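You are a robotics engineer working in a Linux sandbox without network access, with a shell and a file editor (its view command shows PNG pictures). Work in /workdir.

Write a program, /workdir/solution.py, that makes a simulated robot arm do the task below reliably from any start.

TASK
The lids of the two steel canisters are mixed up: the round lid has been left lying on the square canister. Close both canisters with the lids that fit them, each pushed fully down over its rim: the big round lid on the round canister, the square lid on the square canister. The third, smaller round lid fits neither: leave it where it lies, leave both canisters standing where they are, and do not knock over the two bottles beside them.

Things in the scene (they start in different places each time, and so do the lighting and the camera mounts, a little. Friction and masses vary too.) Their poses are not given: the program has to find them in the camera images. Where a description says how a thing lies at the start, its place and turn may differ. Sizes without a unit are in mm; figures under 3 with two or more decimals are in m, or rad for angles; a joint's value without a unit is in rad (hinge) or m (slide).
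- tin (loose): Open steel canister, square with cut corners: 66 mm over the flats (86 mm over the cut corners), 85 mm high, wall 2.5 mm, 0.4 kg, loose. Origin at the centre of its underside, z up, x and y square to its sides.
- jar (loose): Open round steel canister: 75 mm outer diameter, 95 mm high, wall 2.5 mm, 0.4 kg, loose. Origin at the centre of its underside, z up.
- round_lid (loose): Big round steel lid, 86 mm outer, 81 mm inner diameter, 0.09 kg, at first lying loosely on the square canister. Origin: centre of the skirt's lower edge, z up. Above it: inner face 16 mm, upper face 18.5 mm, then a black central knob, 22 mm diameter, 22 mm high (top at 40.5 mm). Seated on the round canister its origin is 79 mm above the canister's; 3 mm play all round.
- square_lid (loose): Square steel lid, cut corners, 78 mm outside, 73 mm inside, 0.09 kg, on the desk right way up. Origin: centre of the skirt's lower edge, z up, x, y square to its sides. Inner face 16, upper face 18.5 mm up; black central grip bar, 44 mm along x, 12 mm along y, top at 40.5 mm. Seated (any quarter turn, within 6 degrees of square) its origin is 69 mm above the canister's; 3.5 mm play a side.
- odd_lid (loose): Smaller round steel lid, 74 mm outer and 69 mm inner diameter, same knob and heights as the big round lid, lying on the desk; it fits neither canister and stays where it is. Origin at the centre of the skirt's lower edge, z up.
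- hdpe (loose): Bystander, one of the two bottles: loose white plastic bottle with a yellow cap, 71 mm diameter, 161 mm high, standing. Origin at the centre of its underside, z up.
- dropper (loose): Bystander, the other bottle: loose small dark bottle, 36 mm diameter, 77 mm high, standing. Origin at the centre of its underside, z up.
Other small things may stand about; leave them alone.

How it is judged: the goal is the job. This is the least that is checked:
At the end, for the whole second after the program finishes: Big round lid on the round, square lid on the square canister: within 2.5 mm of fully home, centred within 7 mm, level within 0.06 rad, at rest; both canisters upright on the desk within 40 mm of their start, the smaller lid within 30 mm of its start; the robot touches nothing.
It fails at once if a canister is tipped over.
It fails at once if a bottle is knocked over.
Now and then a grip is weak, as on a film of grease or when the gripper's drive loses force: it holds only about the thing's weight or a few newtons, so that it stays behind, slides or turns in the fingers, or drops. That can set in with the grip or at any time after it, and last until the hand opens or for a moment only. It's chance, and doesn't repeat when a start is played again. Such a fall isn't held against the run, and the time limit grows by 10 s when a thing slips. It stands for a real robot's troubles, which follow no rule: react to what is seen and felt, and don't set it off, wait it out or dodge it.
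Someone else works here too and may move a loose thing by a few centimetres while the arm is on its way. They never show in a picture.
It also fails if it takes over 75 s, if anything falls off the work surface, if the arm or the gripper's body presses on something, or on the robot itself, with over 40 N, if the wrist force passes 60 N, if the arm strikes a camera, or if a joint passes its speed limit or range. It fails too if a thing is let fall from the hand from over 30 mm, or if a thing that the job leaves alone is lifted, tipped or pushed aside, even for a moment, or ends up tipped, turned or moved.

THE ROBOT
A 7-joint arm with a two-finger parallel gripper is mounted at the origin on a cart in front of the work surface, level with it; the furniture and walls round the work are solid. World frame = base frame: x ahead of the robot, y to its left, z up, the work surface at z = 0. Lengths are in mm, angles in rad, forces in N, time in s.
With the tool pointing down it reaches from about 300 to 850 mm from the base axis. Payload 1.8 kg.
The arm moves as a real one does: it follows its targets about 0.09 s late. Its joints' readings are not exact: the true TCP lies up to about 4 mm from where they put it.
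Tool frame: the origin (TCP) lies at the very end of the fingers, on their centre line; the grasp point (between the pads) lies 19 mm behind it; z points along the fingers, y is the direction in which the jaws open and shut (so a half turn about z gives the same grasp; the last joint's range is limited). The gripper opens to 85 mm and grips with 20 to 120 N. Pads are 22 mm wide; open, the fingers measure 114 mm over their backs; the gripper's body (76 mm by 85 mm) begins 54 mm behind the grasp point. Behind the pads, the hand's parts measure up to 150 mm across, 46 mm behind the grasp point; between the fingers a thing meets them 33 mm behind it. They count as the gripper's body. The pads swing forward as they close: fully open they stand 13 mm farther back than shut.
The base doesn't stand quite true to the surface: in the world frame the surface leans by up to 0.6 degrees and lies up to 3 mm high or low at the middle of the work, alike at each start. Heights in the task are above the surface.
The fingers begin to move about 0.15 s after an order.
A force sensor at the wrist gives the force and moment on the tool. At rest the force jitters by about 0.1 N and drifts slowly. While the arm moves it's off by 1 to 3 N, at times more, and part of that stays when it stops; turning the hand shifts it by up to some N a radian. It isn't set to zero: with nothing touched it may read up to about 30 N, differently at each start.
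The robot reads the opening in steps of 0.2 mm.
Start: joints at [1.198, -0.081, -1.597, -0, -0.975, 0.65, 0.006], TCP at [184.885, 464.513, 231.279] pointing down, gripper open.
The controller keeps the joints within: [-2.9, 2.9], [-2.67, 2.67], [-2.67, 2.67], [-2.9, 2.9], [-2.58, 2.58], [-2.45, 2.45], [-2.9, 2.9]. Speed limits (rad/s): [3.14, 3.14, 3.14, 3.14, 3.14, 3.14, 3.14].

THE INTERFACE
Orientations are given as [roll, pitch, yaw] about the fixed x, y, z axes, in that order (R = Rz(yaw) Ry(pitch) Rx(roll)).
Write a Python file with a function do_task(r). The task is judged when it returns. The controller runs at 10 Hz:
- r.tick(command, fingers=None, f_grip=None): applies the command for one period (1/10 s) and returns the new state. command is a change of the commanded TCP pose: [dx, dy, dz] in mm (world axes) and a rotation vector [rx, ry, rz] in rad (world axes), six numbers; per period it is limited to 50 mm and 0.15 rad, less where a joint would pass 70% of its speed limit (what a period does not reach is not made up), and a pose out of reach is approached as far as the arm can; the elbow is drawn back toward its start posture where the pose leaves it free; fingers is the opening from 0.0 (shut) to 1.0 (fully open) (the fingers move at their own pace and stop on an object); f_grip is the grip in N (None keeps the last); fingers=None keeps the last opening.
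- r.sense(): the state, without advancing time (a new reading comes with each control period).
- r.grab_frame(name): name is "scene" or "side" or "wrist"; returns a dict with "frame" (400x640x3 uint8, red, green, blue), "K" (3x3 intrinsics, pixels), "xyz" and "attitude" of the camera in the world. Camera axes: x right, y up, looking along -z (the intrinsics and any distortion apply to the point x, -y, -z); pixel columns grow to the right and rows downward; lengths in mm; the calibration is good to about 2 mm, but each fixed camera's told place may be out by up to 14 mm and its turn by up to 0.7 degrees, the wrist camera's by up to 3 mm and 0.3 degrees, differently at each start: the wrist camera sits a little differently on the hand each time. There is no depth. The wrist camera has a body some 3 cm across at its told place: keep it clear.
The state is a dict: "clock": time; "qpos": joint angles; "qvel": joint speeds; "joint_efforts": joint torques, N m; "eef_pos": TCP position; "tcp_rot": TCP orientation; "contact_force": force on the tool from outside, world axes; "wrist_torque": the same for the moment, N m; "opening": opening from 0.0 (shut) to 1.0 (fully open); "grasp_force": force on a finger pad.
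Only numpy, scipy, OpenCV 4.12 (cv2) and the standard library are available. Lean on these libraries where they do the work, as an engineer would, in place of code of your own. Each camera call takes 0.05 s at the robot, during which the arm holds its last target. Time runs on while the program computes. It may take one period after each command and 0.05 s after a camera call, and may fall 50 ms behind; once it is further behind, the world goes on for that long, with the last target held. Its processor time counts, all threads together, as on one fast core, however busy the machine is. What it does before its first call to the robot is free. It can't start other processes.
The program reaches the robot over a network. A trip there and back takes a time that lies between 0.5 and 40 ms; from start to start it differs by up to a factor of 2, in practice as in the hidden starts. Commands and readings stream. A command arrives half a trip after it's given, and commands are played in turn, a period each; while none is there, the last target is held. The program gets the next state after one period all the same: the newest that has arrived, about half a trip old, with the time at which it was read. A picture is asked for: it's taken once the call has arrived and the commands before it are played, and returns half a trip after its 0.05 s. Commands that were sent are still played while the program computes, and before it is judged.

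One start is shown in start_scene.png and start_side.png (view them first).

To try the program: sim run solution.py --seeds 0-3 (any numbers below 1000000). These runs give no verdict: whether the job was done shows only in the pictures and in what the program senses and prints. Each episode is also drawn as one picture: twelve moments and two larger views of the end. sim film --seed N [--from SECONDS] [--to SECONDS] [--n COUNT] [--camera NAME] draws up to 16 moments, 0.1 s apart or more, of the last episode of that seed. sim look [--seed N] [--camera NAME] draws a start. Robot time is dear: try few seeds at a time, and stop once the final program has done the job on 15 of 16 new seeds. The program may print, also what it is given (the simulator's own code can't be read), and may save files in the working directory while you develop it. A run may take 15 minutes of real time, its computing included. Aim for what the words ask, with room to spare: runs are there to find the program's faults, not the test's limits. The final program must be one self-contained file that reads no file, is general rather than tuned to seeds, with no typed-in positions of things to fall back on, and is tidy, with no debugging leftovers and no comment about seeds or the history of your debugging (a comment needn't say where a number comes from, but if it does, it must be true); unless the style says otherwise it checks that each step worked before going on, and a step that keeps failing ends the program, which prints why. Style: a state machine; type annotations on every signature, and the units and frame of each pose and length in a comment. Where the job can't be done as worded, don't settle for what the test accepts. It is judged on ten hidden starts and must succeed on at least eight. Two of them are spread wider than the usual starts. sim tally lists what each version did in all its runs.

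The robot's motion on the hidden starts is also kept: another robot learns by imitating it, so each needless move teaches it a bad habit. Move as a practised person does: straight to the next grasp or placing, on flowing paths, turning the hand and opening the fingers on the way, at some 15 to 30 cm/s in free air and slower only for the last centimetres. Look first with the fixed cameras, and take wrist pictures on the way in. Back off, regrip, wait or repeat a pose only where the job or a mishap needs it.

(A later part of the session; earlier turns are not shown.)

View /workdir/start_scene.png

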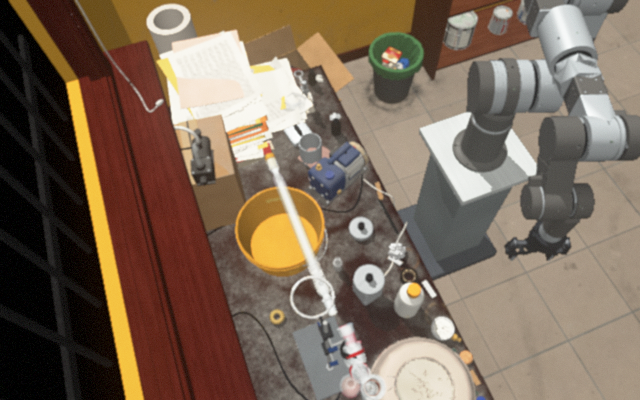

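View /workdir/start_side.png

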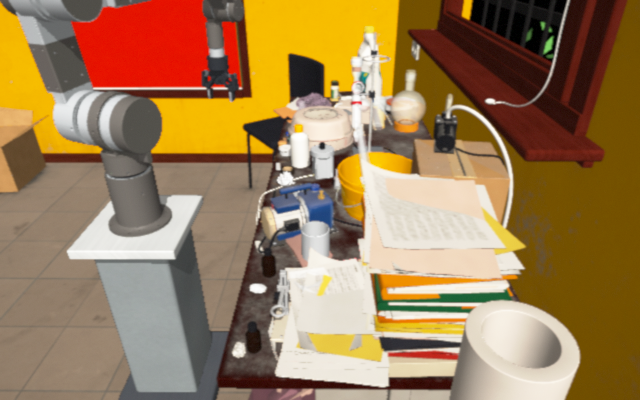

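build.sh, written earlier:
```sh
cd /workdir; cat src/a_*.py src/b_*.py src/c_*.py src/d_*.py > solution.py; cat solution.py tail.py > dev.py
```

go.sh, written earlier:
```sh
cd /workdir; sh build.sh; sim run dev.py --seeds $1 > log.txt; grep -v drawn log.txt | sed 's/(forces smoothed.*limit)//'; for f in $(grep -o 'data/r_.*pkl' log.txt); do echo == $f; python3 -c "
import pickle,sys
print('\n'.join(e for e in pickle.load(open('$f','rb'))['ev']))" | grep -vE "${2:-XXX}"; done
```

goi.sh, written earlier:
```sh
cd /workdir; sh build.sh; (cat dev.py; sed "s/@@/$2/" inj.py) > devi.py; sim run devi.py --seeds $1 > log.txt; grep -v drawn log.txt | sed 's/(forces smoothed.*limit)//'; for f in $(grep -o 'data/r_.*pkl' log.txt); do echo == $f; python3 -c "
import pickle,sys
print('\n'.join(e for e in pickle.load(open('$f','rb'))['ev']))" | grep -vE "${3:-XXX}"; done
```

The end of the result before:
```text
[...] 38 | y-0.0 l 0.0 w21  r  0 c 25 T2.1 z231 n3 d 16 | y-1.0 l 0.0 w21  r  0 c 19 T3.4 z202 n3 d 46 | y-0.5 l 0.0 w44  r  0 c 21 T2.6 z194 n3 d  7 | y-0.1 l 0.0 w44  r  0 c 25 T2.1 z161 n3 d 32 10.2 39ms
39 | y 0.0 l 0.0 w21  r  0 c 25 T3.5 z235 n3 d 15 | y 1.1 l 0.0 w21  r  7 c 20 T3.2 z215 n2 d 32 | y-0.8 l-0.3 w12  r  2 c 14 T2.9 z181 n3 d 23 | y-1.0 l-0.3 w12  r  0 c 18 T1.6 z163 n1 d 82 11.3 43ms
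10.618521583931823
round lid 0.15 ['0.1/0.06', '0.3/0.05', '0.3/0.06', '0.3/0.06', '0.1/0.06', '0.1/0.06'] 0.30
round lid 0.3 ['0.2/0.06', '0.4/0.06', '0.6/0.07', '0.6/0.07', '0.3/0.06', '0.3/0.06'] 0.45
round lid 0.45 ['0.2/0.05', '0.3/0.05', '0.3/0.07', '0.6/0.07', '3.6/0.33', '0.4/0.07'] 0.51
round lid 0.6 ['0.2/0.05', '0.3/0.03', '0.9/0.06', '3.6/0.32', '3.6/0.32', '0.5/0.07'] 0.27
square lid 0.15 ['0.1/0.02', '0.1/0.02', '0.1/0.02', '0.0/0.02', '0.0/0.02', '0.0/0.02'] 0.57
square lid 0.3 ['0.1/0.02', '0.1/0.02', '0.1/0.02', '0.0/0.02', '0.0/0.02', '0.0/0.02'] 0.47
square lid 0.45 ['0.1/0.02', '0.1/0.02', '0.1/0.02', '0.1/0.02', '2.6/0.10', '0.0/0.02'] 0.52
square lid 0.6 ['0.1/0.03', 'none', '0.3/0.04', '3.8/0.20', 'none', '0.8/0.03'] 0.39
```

```bash
cd /workdir; export OPENBLAS_NUM_THREADS=1; sed 's/^            g=r.goal.copy();/            if i==3 and tg is m.TIN:\n                H=J.goal(tg,np.array([o.offset for o in m.SEATS[tg]]),.5);print(H,J.crowding(tg,H,44),B.white_bottle,B.dark_bottle);sys.exit()\n&/' t5.py > t5b.py; python3 t5b.py
```

```text
[[606.5 350.6 115.5   3.1   0.   -1.5]
 [606.5 350.6 115.5   3.1   0.    0. ]
 [606.5 350.6 115.5   3.1   0.    1.6]
 [606.5 350.6 115.5   3.1   0.    3.2]] [ 98.1 253.6  98.1   0. ] [512.5 435. ] [ 420.  -177.5]
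```

```bash
cd /workdir && sh build.sh; wc solution.py; cat src/a_geometry.py src/b_vision.py
```

```bash
cd /workdir && cat src/c_motion.py; cat go.sh goi.sh inj.py tail.py
```

```bash
cd /workdir && cat src/d_job.py
```

```text
 1472  9250 75210 solution.py
"""Close two steel canisters with the lids that fit them.

The fixed overhead camera finds the things; pictures from the wrist camera, taken on the way in,
refine them by fitting the edges of their known shapes. A held lid and its canister are measured
by the same camera, so the errors of the camera mount and of the joint readings mostly cancel.
A state machine (Job) picks and places each lid, and checks every step.

Conventions: lengths in mm, angles in rad, forces in N, times in s. "World" is the robot's base
frame. A Pose is a 4x4 transform from the named frame to the world, unless a comment names another
parent. A Hand is the TCP pose as [x, y, z, roll, pitch, yaw] in the world, with the yaw unwrapped.
"""
from __future__ import annotations

from collections import Counter, deque
from dataclasses import dataclass
from enum import Enum, auto
from functools import partial
from itertools import product
from typing import Any, Callable

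import cv2
import numpy as np
from scipy.interpolate import BSpline
from scipy.ndimage import maximum_filter
from scipy.signal import fftconvolve
from scipy.spatial.transform import Rotation

cv2.setNumThreads(1)

Array = np.ndarray
Pose = np.ndarray
Hand = np.ndarray


# ---------------------------------------------------------------------------------------------
# Geometry
# ---------------------------------------------------------------------------------------------

def make_pose(xyz: Any, rpy: Any = (0.0, 0.0, 0.0)) -> Pose:
    """Pose from a position (mm) and roll, pitch, yaw (rad), both in the parent frame."""
    pose = np.eye(4)
    pose[:3, :3] = Rotation.from_euler("xyz", rpy).as_matrix()
    pose[:3, 3] = xyz
    return pose


def hand_pose(hand: Hand) -> Pose:
    return make_pose(hand[:3], hand[3:])


def transform(pose: Pose, points: Array) -> Array:
    """Points (..., 3; mm) from the pose's own frame to its parent."""
    return points @ pose[:3, :3].T + pose[:3, 3]


def displaced(pose: Pose, step: Array) -> Pose:
    """The pose shifted by step[:3] (mm) and turned about its origin by step[3:] (rad), parent axes."""
    moved = pose.copy()
    moved[:3, :3] = cv2.Rodrigues(step[3:])[0] @ pose[:3, :3]
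    moved[:3, 3] += step[:3]
    return moved


def displacement(start: Pose, end: Pose) -> Array:
    """The step for which displaced(start, step) is end."""
    turn = cv2.Rodrigues(end[:3, :3] @ start[:3, :3].T)[0].ravel()
    return np.r_[end[:3, 3] - start[:3, 3], turn]


def yaw_of(pose: Pose) -> float:
    return float(np.arctan2(pose[1, 0], pose[0, 0]))


def tilt_of(pose: Pose) -> float:
    """Angle (rad) between the pose's z axis and its parent's."""
    return float(np.arccos(np.clip(pose[2, 2], -1.0, 1.0)))


def level(pose: Pose) -> Pose:
    """The pose with its tilt taken out."""
    return make_pose(pose[:3, 3], (0, 0, yaw_of(pose)))


def wrap(angle: Any, period: float = 2 * np.pi) -> Any:
    return (angle + period / 2) % period - period / 2


def gap(a: Pose, b: Pose) -> float:
    """Horizontal distance (mm) between the origins of two poses."""
    return float(np.linalg.norm(a[:2, 3] - b[:2, 3]))


# ---------------------------------------------------------------------------------------------
# The things' shapes (mm, each in its own frame)
# ---------------------------------------------------------------------------------------------

class Outline:
    """A convex horizontal section: its corners, and points along it with outward normals."""

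    def __init__(self, corners: Array, points: Array, normals: Array) -> None:
        self.corners, self.points, self.normals = corners, points, normals


def circle(diameter: float) -> Outline:
    """A round section as the pictures show it, which is a little inside its nominal size."""
    angles = np.linspace(0, 2 * np.pi, max(16, round(0.8 * diameter)), endpoint=False)
    normals = np.c_[np.cos(angles), np.sin(angles)]
    points = normals * 0.988 * diameter / 2
    return Outline(points, points, normals)


def rectangle(length: float, width: float, cut: float) -> Outline:
    """A rectangle with its corners cut back by `cut` along each side; points on the sides only."""
    corners, points, normals = [], [], []
    for normal in np.array([[1.0, 0.0], [0.0, 1.0], [-1.0, 0.0], [0.0, -1.0]]):
        along = np.array([-normal[1], normal[0]])
        middle = normal * [length / 2, width / 2]
        half = np.abs(along) @ [length / 2, width / 2] - cut
        corners += [middle - half * along, middle + half * along]
        for offset in np.linspace(1.5 - half, half - 1.5, max(2, round(half / 2))):
            points.append(middle + offset * along)
            normals.append(normal)
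    return Outline(np.array(corners), np.array(points), np.array(normals))


@dataclass(frozen=True, eq=False)
class Shape:
    name: str
    outline: Outline                # outer wall
    top: float                      # height of the rim or of the lid's upper face
    radius: float                   # of the circle that encloses it
    period: float                   # turn (rad) after which it looks the same; 0 if round
    mouth: Outline | None = None    # inner edge of a canister's rim
    grip: Outline | None = None     # a lid's black knob or bar


LID_FACE = 18.5     # upper face, above a lid's origin
LID_DEPTH = 16.0    # inner face, above a lid's origin
GRIP_TOP = 40.5     # top of the knob or bar, above a lid's origin

JAR = Shape("round canister", circle(75), 95.0, 37.5, 0.0, mouth=circle(70))
TIN = Shape("square canister", rectangle(66, 66, 5.2), 85.0, 43.0, np.pi / 2,
            mouth=rectangle(61, 61, 4.0))
ROUND_LID = Shape("round lid", circle(86), LID_FACE, 43.0, 0.0, grip=circle(22))
SQUARE_LID = Shape("square lid", rectangle(78, 78, 6.0), LID_FACE, 51.0, np.pi,
                   grip=rectangle(44, 12, 1.0))
ODD_LID = Shape("small lid", circle(74), LID_FACE, 37.0, 0.0, grip=circle(22))
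WHITE_BOTTLE = (35.5, 161.0)    # radius, height
DARK_BOTTLE = (18.0, 77.0)      # radius, height


@dataclass
class Edges:
    """Sample points on a shape's visible edges, in its own frame."""
    points: Array       # (n, 3) mm
    tangents: Array     # (n, 3) along the edge
    outward: Array      # (n, 3) away from the shape's axis
    polarity: Array     # +1: brighter on the inner side, -1: darker, 0: either
    on_grip: Array      # True on the knob or bar, whose edges are rounded off


def visible_edges(shape: Shape, eye: Array) -> Edges:
    """The edges seen from `eye` (mm, in the shape's frame, above it)."""
    parts = []

    def ring(outline: Outline, z: float, keep: Any, polarity: int, on_grip: bool) -> None:
        (x, y), (nx, ny) = outline.points[keep].T, outline.normals[keep].T
        one = np.ones_like(x)
        parts.append(np.stack([x, y, z * one, -ny, nx, 0 * one, nx, ny, 0 * one,
                               polarity * one, on_grip * one], 1))

    def wall(outline: Outline, low: float, high: float, polarity: int, on_grip: bool) -> Array:
        """Add the foot and the two flanks of a wall; return which of its points face the eye."""
        facing = ((eye[:2] - outline.points) * outline.normals).sum(1) > 0
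        ring(outline, low, facing, polarity, on_grip)
        if facing.any():
            sight = outline.corners - eye[:2]
            across = np.array([-eye[1], eye[0]]) / np.hypot(*eye[:2])
            bearing = np.arctan2(sight @ across, -sight @ eye[:2] / np.hypot(*eye[:2]))
            slant = min(1.0, 2 * np.hypot(*eye[:2]) / abs(eye[2]))
            heights = np.linspace(low, high, 2 + round(slant * (high - low) / 8))[1:-1]
            for index, side in ((bearing.argmax(), across), (bearing.argmin(), -across)):
                rows = [[*outline.corners[index], z, 0, 0, 1, *side, 0, polarity, on_grip]
                        for z in heights]
                parts.append(np.array(rows, float).reshape(-1, 11))
        return facing

    wall(shape.outline, 0.0, shape.top, 0, False)
    ring(shape.outline, shape.top, slice(None), 1, False)
    if shape.mouth:
        ring(shape.mouth, shape.top, slice(None), -1, False)
    if shape.grip:
        facing = wall(shape.grip, shape.top, GRIP_TOP, -1, True)
        ring(shape.grip, GRIP_TOP - 1.0, ~facing, -1, True)
    rows = np.vstack(parts)
    return Edges(rows[:, 0:3], rows[:, 3:6], rows[:, 6:9], rows[:, 9], rows[:, 10] > 0)


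# ---------------------------------------------------------------------------------------------
# Obstacles
# ---------------------------------------------------------------------------------------------

def block(x: float, y: float, low: float, high: float, radius: float = 0.0, half_x: float = 0.0,
          half_y: float = 0.0, yaw: float = 0.0, coat: float = 0.0) -> Array:
    """An upright prism (mm, world): a rectangle grown by `radius`, and the whole grown by `coat`."""
    return np.array([x, y, low, high, radius, half_x, half_y, yaw, coat])


# Keep-out volumes of the bench's fixed equipment, triangulated from wrist pictures (mm, world).
# They are only steered round; every thing that is handled is found in the pictures.
GLASS_TUBE = block(688, 120, 162, 162, half_y=254, coat=15)
FIXTURES = np.array([
    GLASS_TUBE,
    block(738, 84, 0, 100, radius=130),                                     # bucket
    block(738, 84, 100, 130, radius=136),                                   # its rim
    block(496, -72, 0, 98, half_x=82, half_y=32, yaw=0.38, coat=16),        # pump
    block(492, -68, 0, 138, half_x=52, yaw=0.38, coat=14),                  # its handle
    block(806, -424, 0, 270, half_x=148, half_y=185),                       # tall paper stack
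    block(790, -300, 250, 275, half_x=138, half_y=83),                      # its top sheets
    block(590, -450, 0, 95, half_x=80, half_y=135),                         # low paper stack
    block(900, -160, 0, 210, half_x=110, half_y=130),                       # cardboard box
    block(546, 632, 0, 108, radius=106, coat=42),                           # cooker
    block(745, 560, 0, 480, radius=30, half_x=45, half_y=165),              # stand and glassware
    block(611, 212, 0, 72, radius=15),                                      # vial
])

WORK_AREA = np.array([[370.0, -440.0], [790.0, 500.0]])     # desk within reach: x, y (mm, world)
FAR = 68.0      # distances to obstacles beyond this do not matter (mm)


def distance_to(blocks: Array, points: Array) -> Array:
    """Signed distance (mm) from world points (..., 3) to the nearest of the blocks, up to FAR."""
    xs, ys, zs = np.ascontiguousarray(points.reshape(-1, 3).T, np.float32)
    nearest = np.full(len(xs), FAR, np.float32)
    for cx, cy, low, high, radius, half_x, half_y, yaw, coat in blocks.astype(np.float32):
        cos, sin = np.cos(yaw), np.sin(yaw)
        reach = radius + coat + FAR + abs(sin) * half_x + abs(cos) * half_y
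        near = np.flatnonzero((zs < high + coat + FAR) & (np.abs(ys - cy) < reach))
        x, y, z = xs[near] - cx, ys[near] - cy, zs[near]
        u, v = np.abs(cos * x + sin * y) - half_x, np.abs(cos * y - sin * x) - half_y
        side = (np.sqrt(np.maximum(u, 0) ** 2 + np.maximum(v, 0) ** 2)
                + np.minimum(np.maximum(u, v), 0) - radius)
        over = z - high if low == 0 else np.maximum(z - high, low - z)
        distance = (np.sqrt(np.maximum(side, 0) ** 2 + np.maximum(over, 0) ** 2)
                    + np.minimum(np.maximum(side, over), 0))
        nearest[near] = np.minimum(nearest[near], distance - coat)
    return nearest.reshape(points.shape[:-1])


# ---------------------------------------------------------------------------------------------
# Vision
# ---------------------------------------------------------------------------------------------

CELL = 2.5              # grid of the plan views (mm)
FAINT_EDGE = 0.012      # slope of log brightness (per pixel) of an edge that counts half
LOG_LEVELS = np.log(np.arange(256, dtype=np.float32) + 12)
MIN_EDGE_POINTS = 25    # fewer visible edge points than this do not fix a pose


class View:
    """One picture, its camera, and which of its pixels show the things unhidden."""

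    def __init__(self, shot: dict[str, Any]) -> None:
        # Camera frame (mm) in the world, with x right, y down and z along the line of sight.
        self.camera = make_pose(shot["xyz"], shot["attitude"]) @ np.diag([1.0, -1.0, -1.0, 1.0])
        self.to_camera = np.linalg.inv(self.camera)
        matrix = np.asarray(shot["K"], float)
        self.focal, self.centre = matrix[0, 0], matrix[:2, 2]
        self.log_rgb = cv2.LUT(np.ascontiguousarray(shot["frame"]), LOG_LEVELS)
        mix = np.array([[1 / 3, 1 / 3, 1 / 3], [-0.7, 0.0, 0.7]], np.float32)
        self.tones = cv2.GaussianBlur(cv2.transform(self.log_rgb, mix), (3, 3), 0.6)  # brightness, blue
        self.slopes = slopes_of(self.tones)
        self.clear: Array
        self.unhide()

    def unhide(self) -> None:
        """Mark all but the picture's border as unhidden."""
        self.clear = np.pad(np.ones_like(self.tones[3:-3, 3:-3, 0], np.uint8), 3)

    def project(self, points: Array) -> Array:
        """Pixels of world points (..., 3; mm)."""
        local = transform(self.to_camera, points)
        return self.focal * local[..., :2] / np.maximum(local[..., 2:], 1.0) + self.centre

    def hide(self, points: Array, margin: int) -> None:
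        """Mark the convex hull of world points (mm), grown by `margin` pixels, as hidden."""
        hull = cv2.convexHull(np.clip(self.project(points), -3000, 3000).astype(np.int32))
        cv2.fillConvexPoly(self.clear, hull, 0)
        cv2.polylines(self.clear, [hull], True, 0, 2 * margin + 1)

    def plan_view(self, image: Array, area: Array, z: float) -> tuple[Array, Array]:
        """The image laid on the level plane at height z (mm) over `area` ([[x, y], [x, y]]).

        Rows run along world x and columns along world y; also returns which cells are unhidden.
        """
        size = tuple(int(n) for n in np.ceil((area[1] - area[0]) / CELL)[::-1])
        plane = np.array([[0, CELL, area[0, 0]], [CELL, 0, area[0, 1]], [0, 0, z], [0, 0, 1]])
        matrix = np.array([[self.focal, 0, self.centre[0]], [0, self.focal, self.centre[1]],
                           [0, 0, 1]]) @ (self.to_camera @ plane)[:3]
        flags = cv2.INTER_LINEAR | cv2.WARP_INVERSE_MAP
        return (cv2.warpPerspective(image, matrix, size, flags=flags, borderMode=cv2.BORDER_REPLICATE),
                cv2.warpPerspective(self.clear, matrix, size, flags=flags))


def slopes_of(tones: Array) -> Array:
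    """Four channels: both tones' slopes along the rows, then both down the columns."""
    return cv2.merge([cv2.Scharr(tones, -1, 1, 0, scale=1 / 32),
                      cv2.Scharr(tones, -1, 0, 1, scale=1 / 32)])


def sample(image: Array, pixels: Array) -> Array:
    """The image's values at pixels (n, 2) or (n, m, 2); zero outside it."""
    grid = pixels.astype(np.float32).reshape(len(pixels), -1, 2)
    values = cv2.remap(image, grid, None, cv2.INTER_LINEAR)
    return values.reshape(pixels.shape[:-1] + image.shape[2:])


@dataclass
class Estimate:
    """A thing's pose, and the covariance of a step (see `displaced`) from it to the truth."""
    pose: Pose
    covariance: Array
    quality: float = 0.0    # agreement of the shape's visible edges with the picture, up to 1
    seen: float = 0.0       # share of its edges that was unhidden


def spread(across: float, height: float, tilt: float, turn: float) -> Array:
    """Covariance from standard deviations: horizontal, vertical (mm), tilt, turn (rad)."""
    return np.diag(np.square([across, across, height, tilt, tilt, turn]))


@dataclass
class Trace:
    """The unhidden edge points of a shape as they fall in a picture."""
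    pixels: Array
    normals: Array      # unit, in the picture, outward
    jacobian: Array     # (n, 6) pixels along the normal per step of the pose
    polarity: Array
    on_grip: Array
    seen: float


def trace(view: View, shape: Shape, pose: Pose) -> Trace:
    rotation, origin = pose[:3, :3], pose[:3, 3]
    edges = visible_edges(shape, (view.camera[:3, 3] - origin) @ rotation)
    arms = edges.points @ rotation.T
    pixels = view.project(origin + arms)
    along = view.project(origin + arms + edges.tangents @ rotation.T) - pixels
    outward = view.project(origin + arms + edges.outward @ rotation.T) - pixels
    normals = along[:, ::-1] * [1, -1] / (np.linalg.norm(along, axis=1, keepdims=True) + 1e-9)
    normals *= np.sign((normals * outward).sum(1, keepdims=True))
    depth = np.maximum(transform(view.to_camera, origin + arms)[:, 2:], 1.0)
    local = np.c_[normals * view.focal, -(normals * (pixels - view.centre)).sum(1)] / depth
    shift = local @ view.camera[:3, :3].T
    keep = sample(view.clear, pixels) > 0
    return Trace(pixels[keep], normals[keep], np.c_[shift, np.cross(arms, shift)][keep],
                 edges.polarity[keep], edges.on_grip[keep], float(keep.mean()))


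def edge_response(view: View, edge: Trace, offsets: Array) -> tuple[Array, Array]:
    """Strength and agreement (-1..1) of the picture's edges at offsets (pixels) from the trace."""
    slopes = sample(view.slopes, edge.pixels[:, None] + offsets[:, None] * edge.normals[:, None])
    nx, ny = edge.normals.T.astype(np.float32)[..., None]
    light, blue = slopes[..., 0] * nx + slopes[..., 2] * ny, slopes[..., 1] * nx + slopes[..., 3] * ny
    across = light ** 2 + blue ** 2
    total = np.einsum("...i,...i", slopes, slopes)
    reversed_ = light * edge.polarity[:, None] > 0.5 * np.abs(blue)
    # Steel may stand against something brighter, but the inside of a rim or a knob is never so.
    credit = np.where(reversed_, np.where(edge.polarity > 0, 0.6, 0.15)[:, None], 1.0)
    agreement = (2 * across - total) / (total + FAINT_EDGE ** 2)
    return np.sqrt(across) * np.where(reversed_, 0.15, 1.0), np.minimum(agreement, agreement * credit)


def fit(view: View, shape: Shape, start: Pose, prior: Estimate,
        reaches: tuple[float, ...] = (6.0, 3.5, 2.0)) -> Estimate:
    """Move the shape from `start` until its edges lie on the picture's, weighing in the prior.

    Each round looks for edges within one of the `reaches` (pixels).
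    """
    prior_weight = np.linalg.inv(prior.covariance)
    pose, weight = start, prior_weight
    for reach in reaches:
        edge = trace(view, shape, pose)
        if len(edge.pixels) < MIN_EDGE_POINTS:
            return Estimate(pose, prior.covariance, 0.0, edge.seen)
        offsets = np.arange(-reach - 0.5, reach + 0.75, 0.5)
        strength, agreement = edge_response(view, edge, offsets)
        before, here, after = strength[:, :-2], strength[:, 1:-1], strength[:, 2:]
        merit = ((here >= before) & (here > after)) * np.maximum(agreement[:, 1:-1], 0)
        merit *= here / (here + 2 * FAINT_EDGE)
        best = np.arange(len(merit)), (merit * np.exp(-(offsets[1:-1] / reach) ** 2)).argmax(1)
        bend = np.minimum(before[best] - 2 * here[best] + after[best], -1e-9)
        found = offsets[1:-1][best[1]] + np.clip(0.25 * (before[best] - after[best]) / bend, -0.25, 0.25)
        trust = merit[best] * np.where(edge.on_grip, 0.2, 1.0)
        pull, step = prior_weight @ displacement(pose, prior.pose), np.zeros(6)
        for scale in reach * np.array([0.7, 0.45, 0.3, 0.3]):
            robust = trust / (1 + ((found - edge.jacobian @ step) / scale) ** 2) ** 2
            weight = prior_weight + edge.jacobian.T @ (edge.jacobian * robust[:, None])
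            step = np.linalg.solve(weight, pull + edge.jacobian.T @ (robust * found))
        pose = displaced(pose, step)
    return Estimate(pose, np.linalg.inv(weight), *judge(view, shape, pose))


def judge(view: View, shape: Shape, pose: Pose) -> tuple[float, float]:
    """How well the picture shows the shape at this pose (up to 1), and the share that is unhidden."""
    edge = trace(view, shape, pose)
    if len(edge.pixels) < MIN_EDGE_POINTS:
        return 0.0, edge.seen
    agreement = edge_response(view, edge, np.zeros(1))[1][:, 0]
    return float(np.average(agreement, weights=np.where(edge.on_grip, 1.5, 1.0))), edge.seen


def outline_kernel(shape: Shape, yaw: float, half: int) -> Array:
    """Matched filter for the doubled edge directions (complex) of the shape's top in a plan view."""
    kernel = np.zeros((2 * half + 1, 2 * half + 1), np.complex64)
    turn = np.array([[np.cos(yaw), np.sin(yaw)], [-np.sin(yaw), np.cos(yaw)]])
    for outline in filter(None, (shape.outline, shape.mouth)):
        rows, columns = (np.round(outline.points @ turn / CELL).astype(int) + half).T
        nx, ny = (outline.normals @ turn).T
        np.add.at(kernel, (rows, columns), (ny - 1j * nx) ** 2)
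    return kernel


def candidates(view: View, shape: Shape, area: Array, z: float, count: int) -> list[Pose]:
    """The likeliest level poses of the shape, its origin at height z (mm) within `area`."""
    half = int(shape.radius / CELL) + 2
    padded = area + np.array([[-1.0], [1.0]]) * half * CELL
    tones, clear = view.plan_view(view.tones, padded, z + shape.top)
    slopes = slopes_of(tones)
    along, down = slopes[..., :2], slopes[..., 2:]
    norm = clear / (np.einsum("...i,...i", slopes, slopes) + (2 * FAINT_EDGE) ** 2)
    doubled = cv2.merge([np.einsum("...i,...i", along + down, along - down) * norm,
                         np.einsum("...i,...i", along, down) * 2 * norm])
    doubled = cv2.GaussianBlur(doubled, (3, 3), 0.8).view(np.complex64)[..., 0]
    yaws = np.arange(8) * np.pi / 16 if shape.period else np.zeros(1)
    kernels = np.array([outline_kernel(shape, yaw, half) for yaw in yaws])
    scores = fftconvolve(doubled[None], kernels, mode="valid", axes=(1, 2)).real
    poses = []
    for row, column in peaks(scores.max(0), area, max(z, 0.0) + 10, -10.0)[:count]:
        yaw = yaws[scores[:, row, column].argmax()]
        turns = [make_pose([*(area[0] + CELL * np.array([row, column])), z], (0, 0, yaw + quarter))
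                 for quarter in np.arange(0, max(shape.period, 0.1), np.pi / 2)]
        poses.append(min(turns, key=lambda pose: grip_brightness(view, shape, pose)))
    return poses


def peaks(score: Array, area: Array, z: float, room: float) -> Array:
    """Cells of a plan view's maxima, best first, that at height z are `room` from fixtures (mm)."""
    cells = np.argwhere(score == maximum_filter(score, 7))
    cells = cells[np.argsort(-score[tuple(cells.T)])]
    places = np.c_[area[0] + CELL * cells, np.full(len(cells), z)]
    return cells[distance_to(FIXTURES, places) > room]


def grip_brightness(view: View, shape: Shape, pose: Pose) -> float:
    """Mean log brightness where a lid's knob or bar should be."""
    if not shape.grip:
        return 0.0
    points = np.c_[0.7 * shape.grip.points, np.full(len(shape.grip.points), GRIP_TOP - 9)]
    return float(sample(view.tones, view.project(transform(pose, points)))[:, 0].mean())


def shows_grip(view: View, shape: Shape, pose: Pose) -> bool:
    """Whether a lid's knob or bar is darker than the face round it, or else hidden."""
    middle = view.project(transform(pose, np.array([[0, 0, GRIP_TOP - 9]])))
    if not shape.grip or not sample(view.clear, middle)[0]:
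        return True
    face = np.c_[0.85 * shape.outline.points, np.full(len(shape.outline.points), LID_FACE)]
    tones = sample(view.tones, view.project(transform(pose, face)))[:, 0]
    return grip_brightness(view, shape, pose) < np.percentile(tones, 70) - 0.35


def around(xy: Array, reach: float) -> Array:
    """The square area within `reach` of a point (mm, world)."""
    return np.array([xy - reach, xy + reach])


def find_blob(view: View, image: Array, area: Array, z: float, width: float,
              surround: float) -> tuple[Array, float]:
    """Place (mm, world) and score of the highest spot of this width at height z in an image."""
    plan, clear = view.plan_view(image, area, z)
    size = 2 * int(0.42 * width / CELL) + 1
    score = cv2.blur(plan, (size, size)) - surround * cv2.blur(plan, (2 * size + 1, 2 * size + 1))
    score[cv2.erode(clear, np.ones((size, size), np.uint8)) == 0] = -np.inf
    cells = peaks(score, area, 10.0, 15.0)
    if not len(cells):
        return area.mean(0), -np.inf
    return area[0] + CELL * cells[0], float(score[tuple(cells[0])])


def find_white_bottle(view: View, area: Array) -> Array | None:
    """Where the bottle with the yellow cap stands (x, y; mm, world), if the picture shows it."""
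    red, green, blue = cv2.split(view.log_rgb)
    yellow = ((green - blue > 0.6) & (red - green < 0.6) & (red > 4.4)).astype(np.float32)
    place, score = find_blob(view, yellow, area, WHITE_BOTTLE[1] - 6, 36.0, 1.0)
    return place if score > 0.45 else None


def find_dark_bottle(view: View) -> Array:
    """The darkest bottle-sized spot on the desk (x, y; mm, world)."""
    red, _, blue = cv2.split(view.log_rgb)
    return find_blob(view, -np.maximum(red, blue), WORK_AREA, DARK_BOTTLE[1] / 2, 36.0, 0.3)[0]


def cylinder_points(xy: Array, radius: float, low: float, high: float) -> Array:
    """Points (mm) on the two end circles of an upright cylinder."""
    angles = np.linspace(0, 2 * np.pi, 24, endpoint=False)
    rim = xy + radius * np.c_[np.cos(angles), np.sin(angles)]
    return np.r_[np.c_[rim, np.full(24, low)], np.c_[rim, np.full(24, high)]]


def box_points(xs: Any, ys: Any, zs: Any) -> Array:
    """The corners (mm) of the box with these bounds."""
    return np.stack(np.meshgrid(xs, ys, zs), -1).reshape(-1, 3).astype(float)


def survey(scene: View, side: View) -> tuple[dict[Shape, Pose], Array | None, Array]:
    """Rough poses of the lids and the round canister, and the places of both bottles (world).

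    Every shape gets several candidates; the best set in which no two share a spot is taken.
    """
    white = find_white_bottle(scene, WORK_AREA)
    heights = {ROUND_LID: TIN.top, SQUARE_LID: 0.0, ODD_LID: 0.0, JAR: 0.0}
    fits, scores, spots = [], [], []
    for shape, z in heights.items():
        found = [fit(scene, shape, pose, Estimate(pose, spread(10, 1, 0.005, 0.2)), (2.5, 1.5))
                 for pose in candidates(scene, shape, WORK_AREA, z, 7)]
        tops = np.array([transform(e.pose, np.array([0, 0, shape.top])) for e in found])
        score = np.array([e.quality for e in found])
        spot = scene.project(tops)
        if white is not None:
            shoulder = scene.project(np.r_[white, 0.7 * WHITE_BOTTLE[1]])
            score -= np.linalg.norm(spot - shoulder, axis=1) < 14
        if shape is JAR:
            score += [0.5 * side_support(side, e.pose) - 1.5 * wall_mottle(scene, e.pose) for e in found]
        fits.append(found)
        scores.append(score)
        spots.append(spot)
    picks = np.indices([len(found) for found in fits]).reshape(len(fits), -1)
    total = sum(score[pick] for score, pick in zip(scores, picks))
    for i, j in zip(*np.triu_indices(len(fits), 1)):
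        total -= np.linalg.norm(spots[i][picks[i]] - spots[j][picks[j]], axis=1) < 17
    poses = {shape: found[pick].pose
             for shape, found, pick in zip(heights, fits, picks[:, total.argmax()])}
    for shape, pose in poses.items():
        scene.hide(cylinder_points(pose[:2, 3], shape.radius - 8, 0, pose[2, 3] + shape.top), 0)
    return poses, white, find_dark_bottle(scene)


def wall_mottle(view: View, pose: Pose) -> float:
    """How far from a plain grey the picture is where the jar's outer wall would be at this pose."""
    sight = view.camera[:2, 3] - pose[:2, 3]
    facing = JAR.outline.points[JAR.outline.normals @ sight > 0.6 * np.linalg.norm(sight)]
    wall = np.vstack([np.c_[facing, np.full(len(facing), z)] for z in (25.0, 45.0, 65.0)])
    tones = sample(view.tones, view.project(wall + pose[:3, 3]))
    return float(abs(np.median(tones[:, 1])) + 0.3 * tones[:, 0].std())


def side_support(side: View, pose: Pose) -> float:
    """How well the side camera, whose calibration differs a little, shows the jar near this pose."""
    edge = trace(side, JAR, pose)
    if len(edge.pixels) < MIN_EDGE_POINTS:
        return 0.0
    shifts = np.mgrid[-14:15, -14:15].reshape(2, -1).T
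    slopes = sample(side.slopes, edge.pixels[:, None] + shifts)
    nx, ny = edge.normals.T.astype(np.float32)[..., None]
    across = ((slopes[..., 0] * nx + slopes[..., 2] * ny) ** 2
              + (slopes[..., 1] * nx + slopes[..., 3] * ny) ** 2)
    total = np.einsum("...i,...i", slopes, slopes)
    return float(((2 * across - total) / (total + FAINT_EDGE ** 2)).mean(0).max())
```

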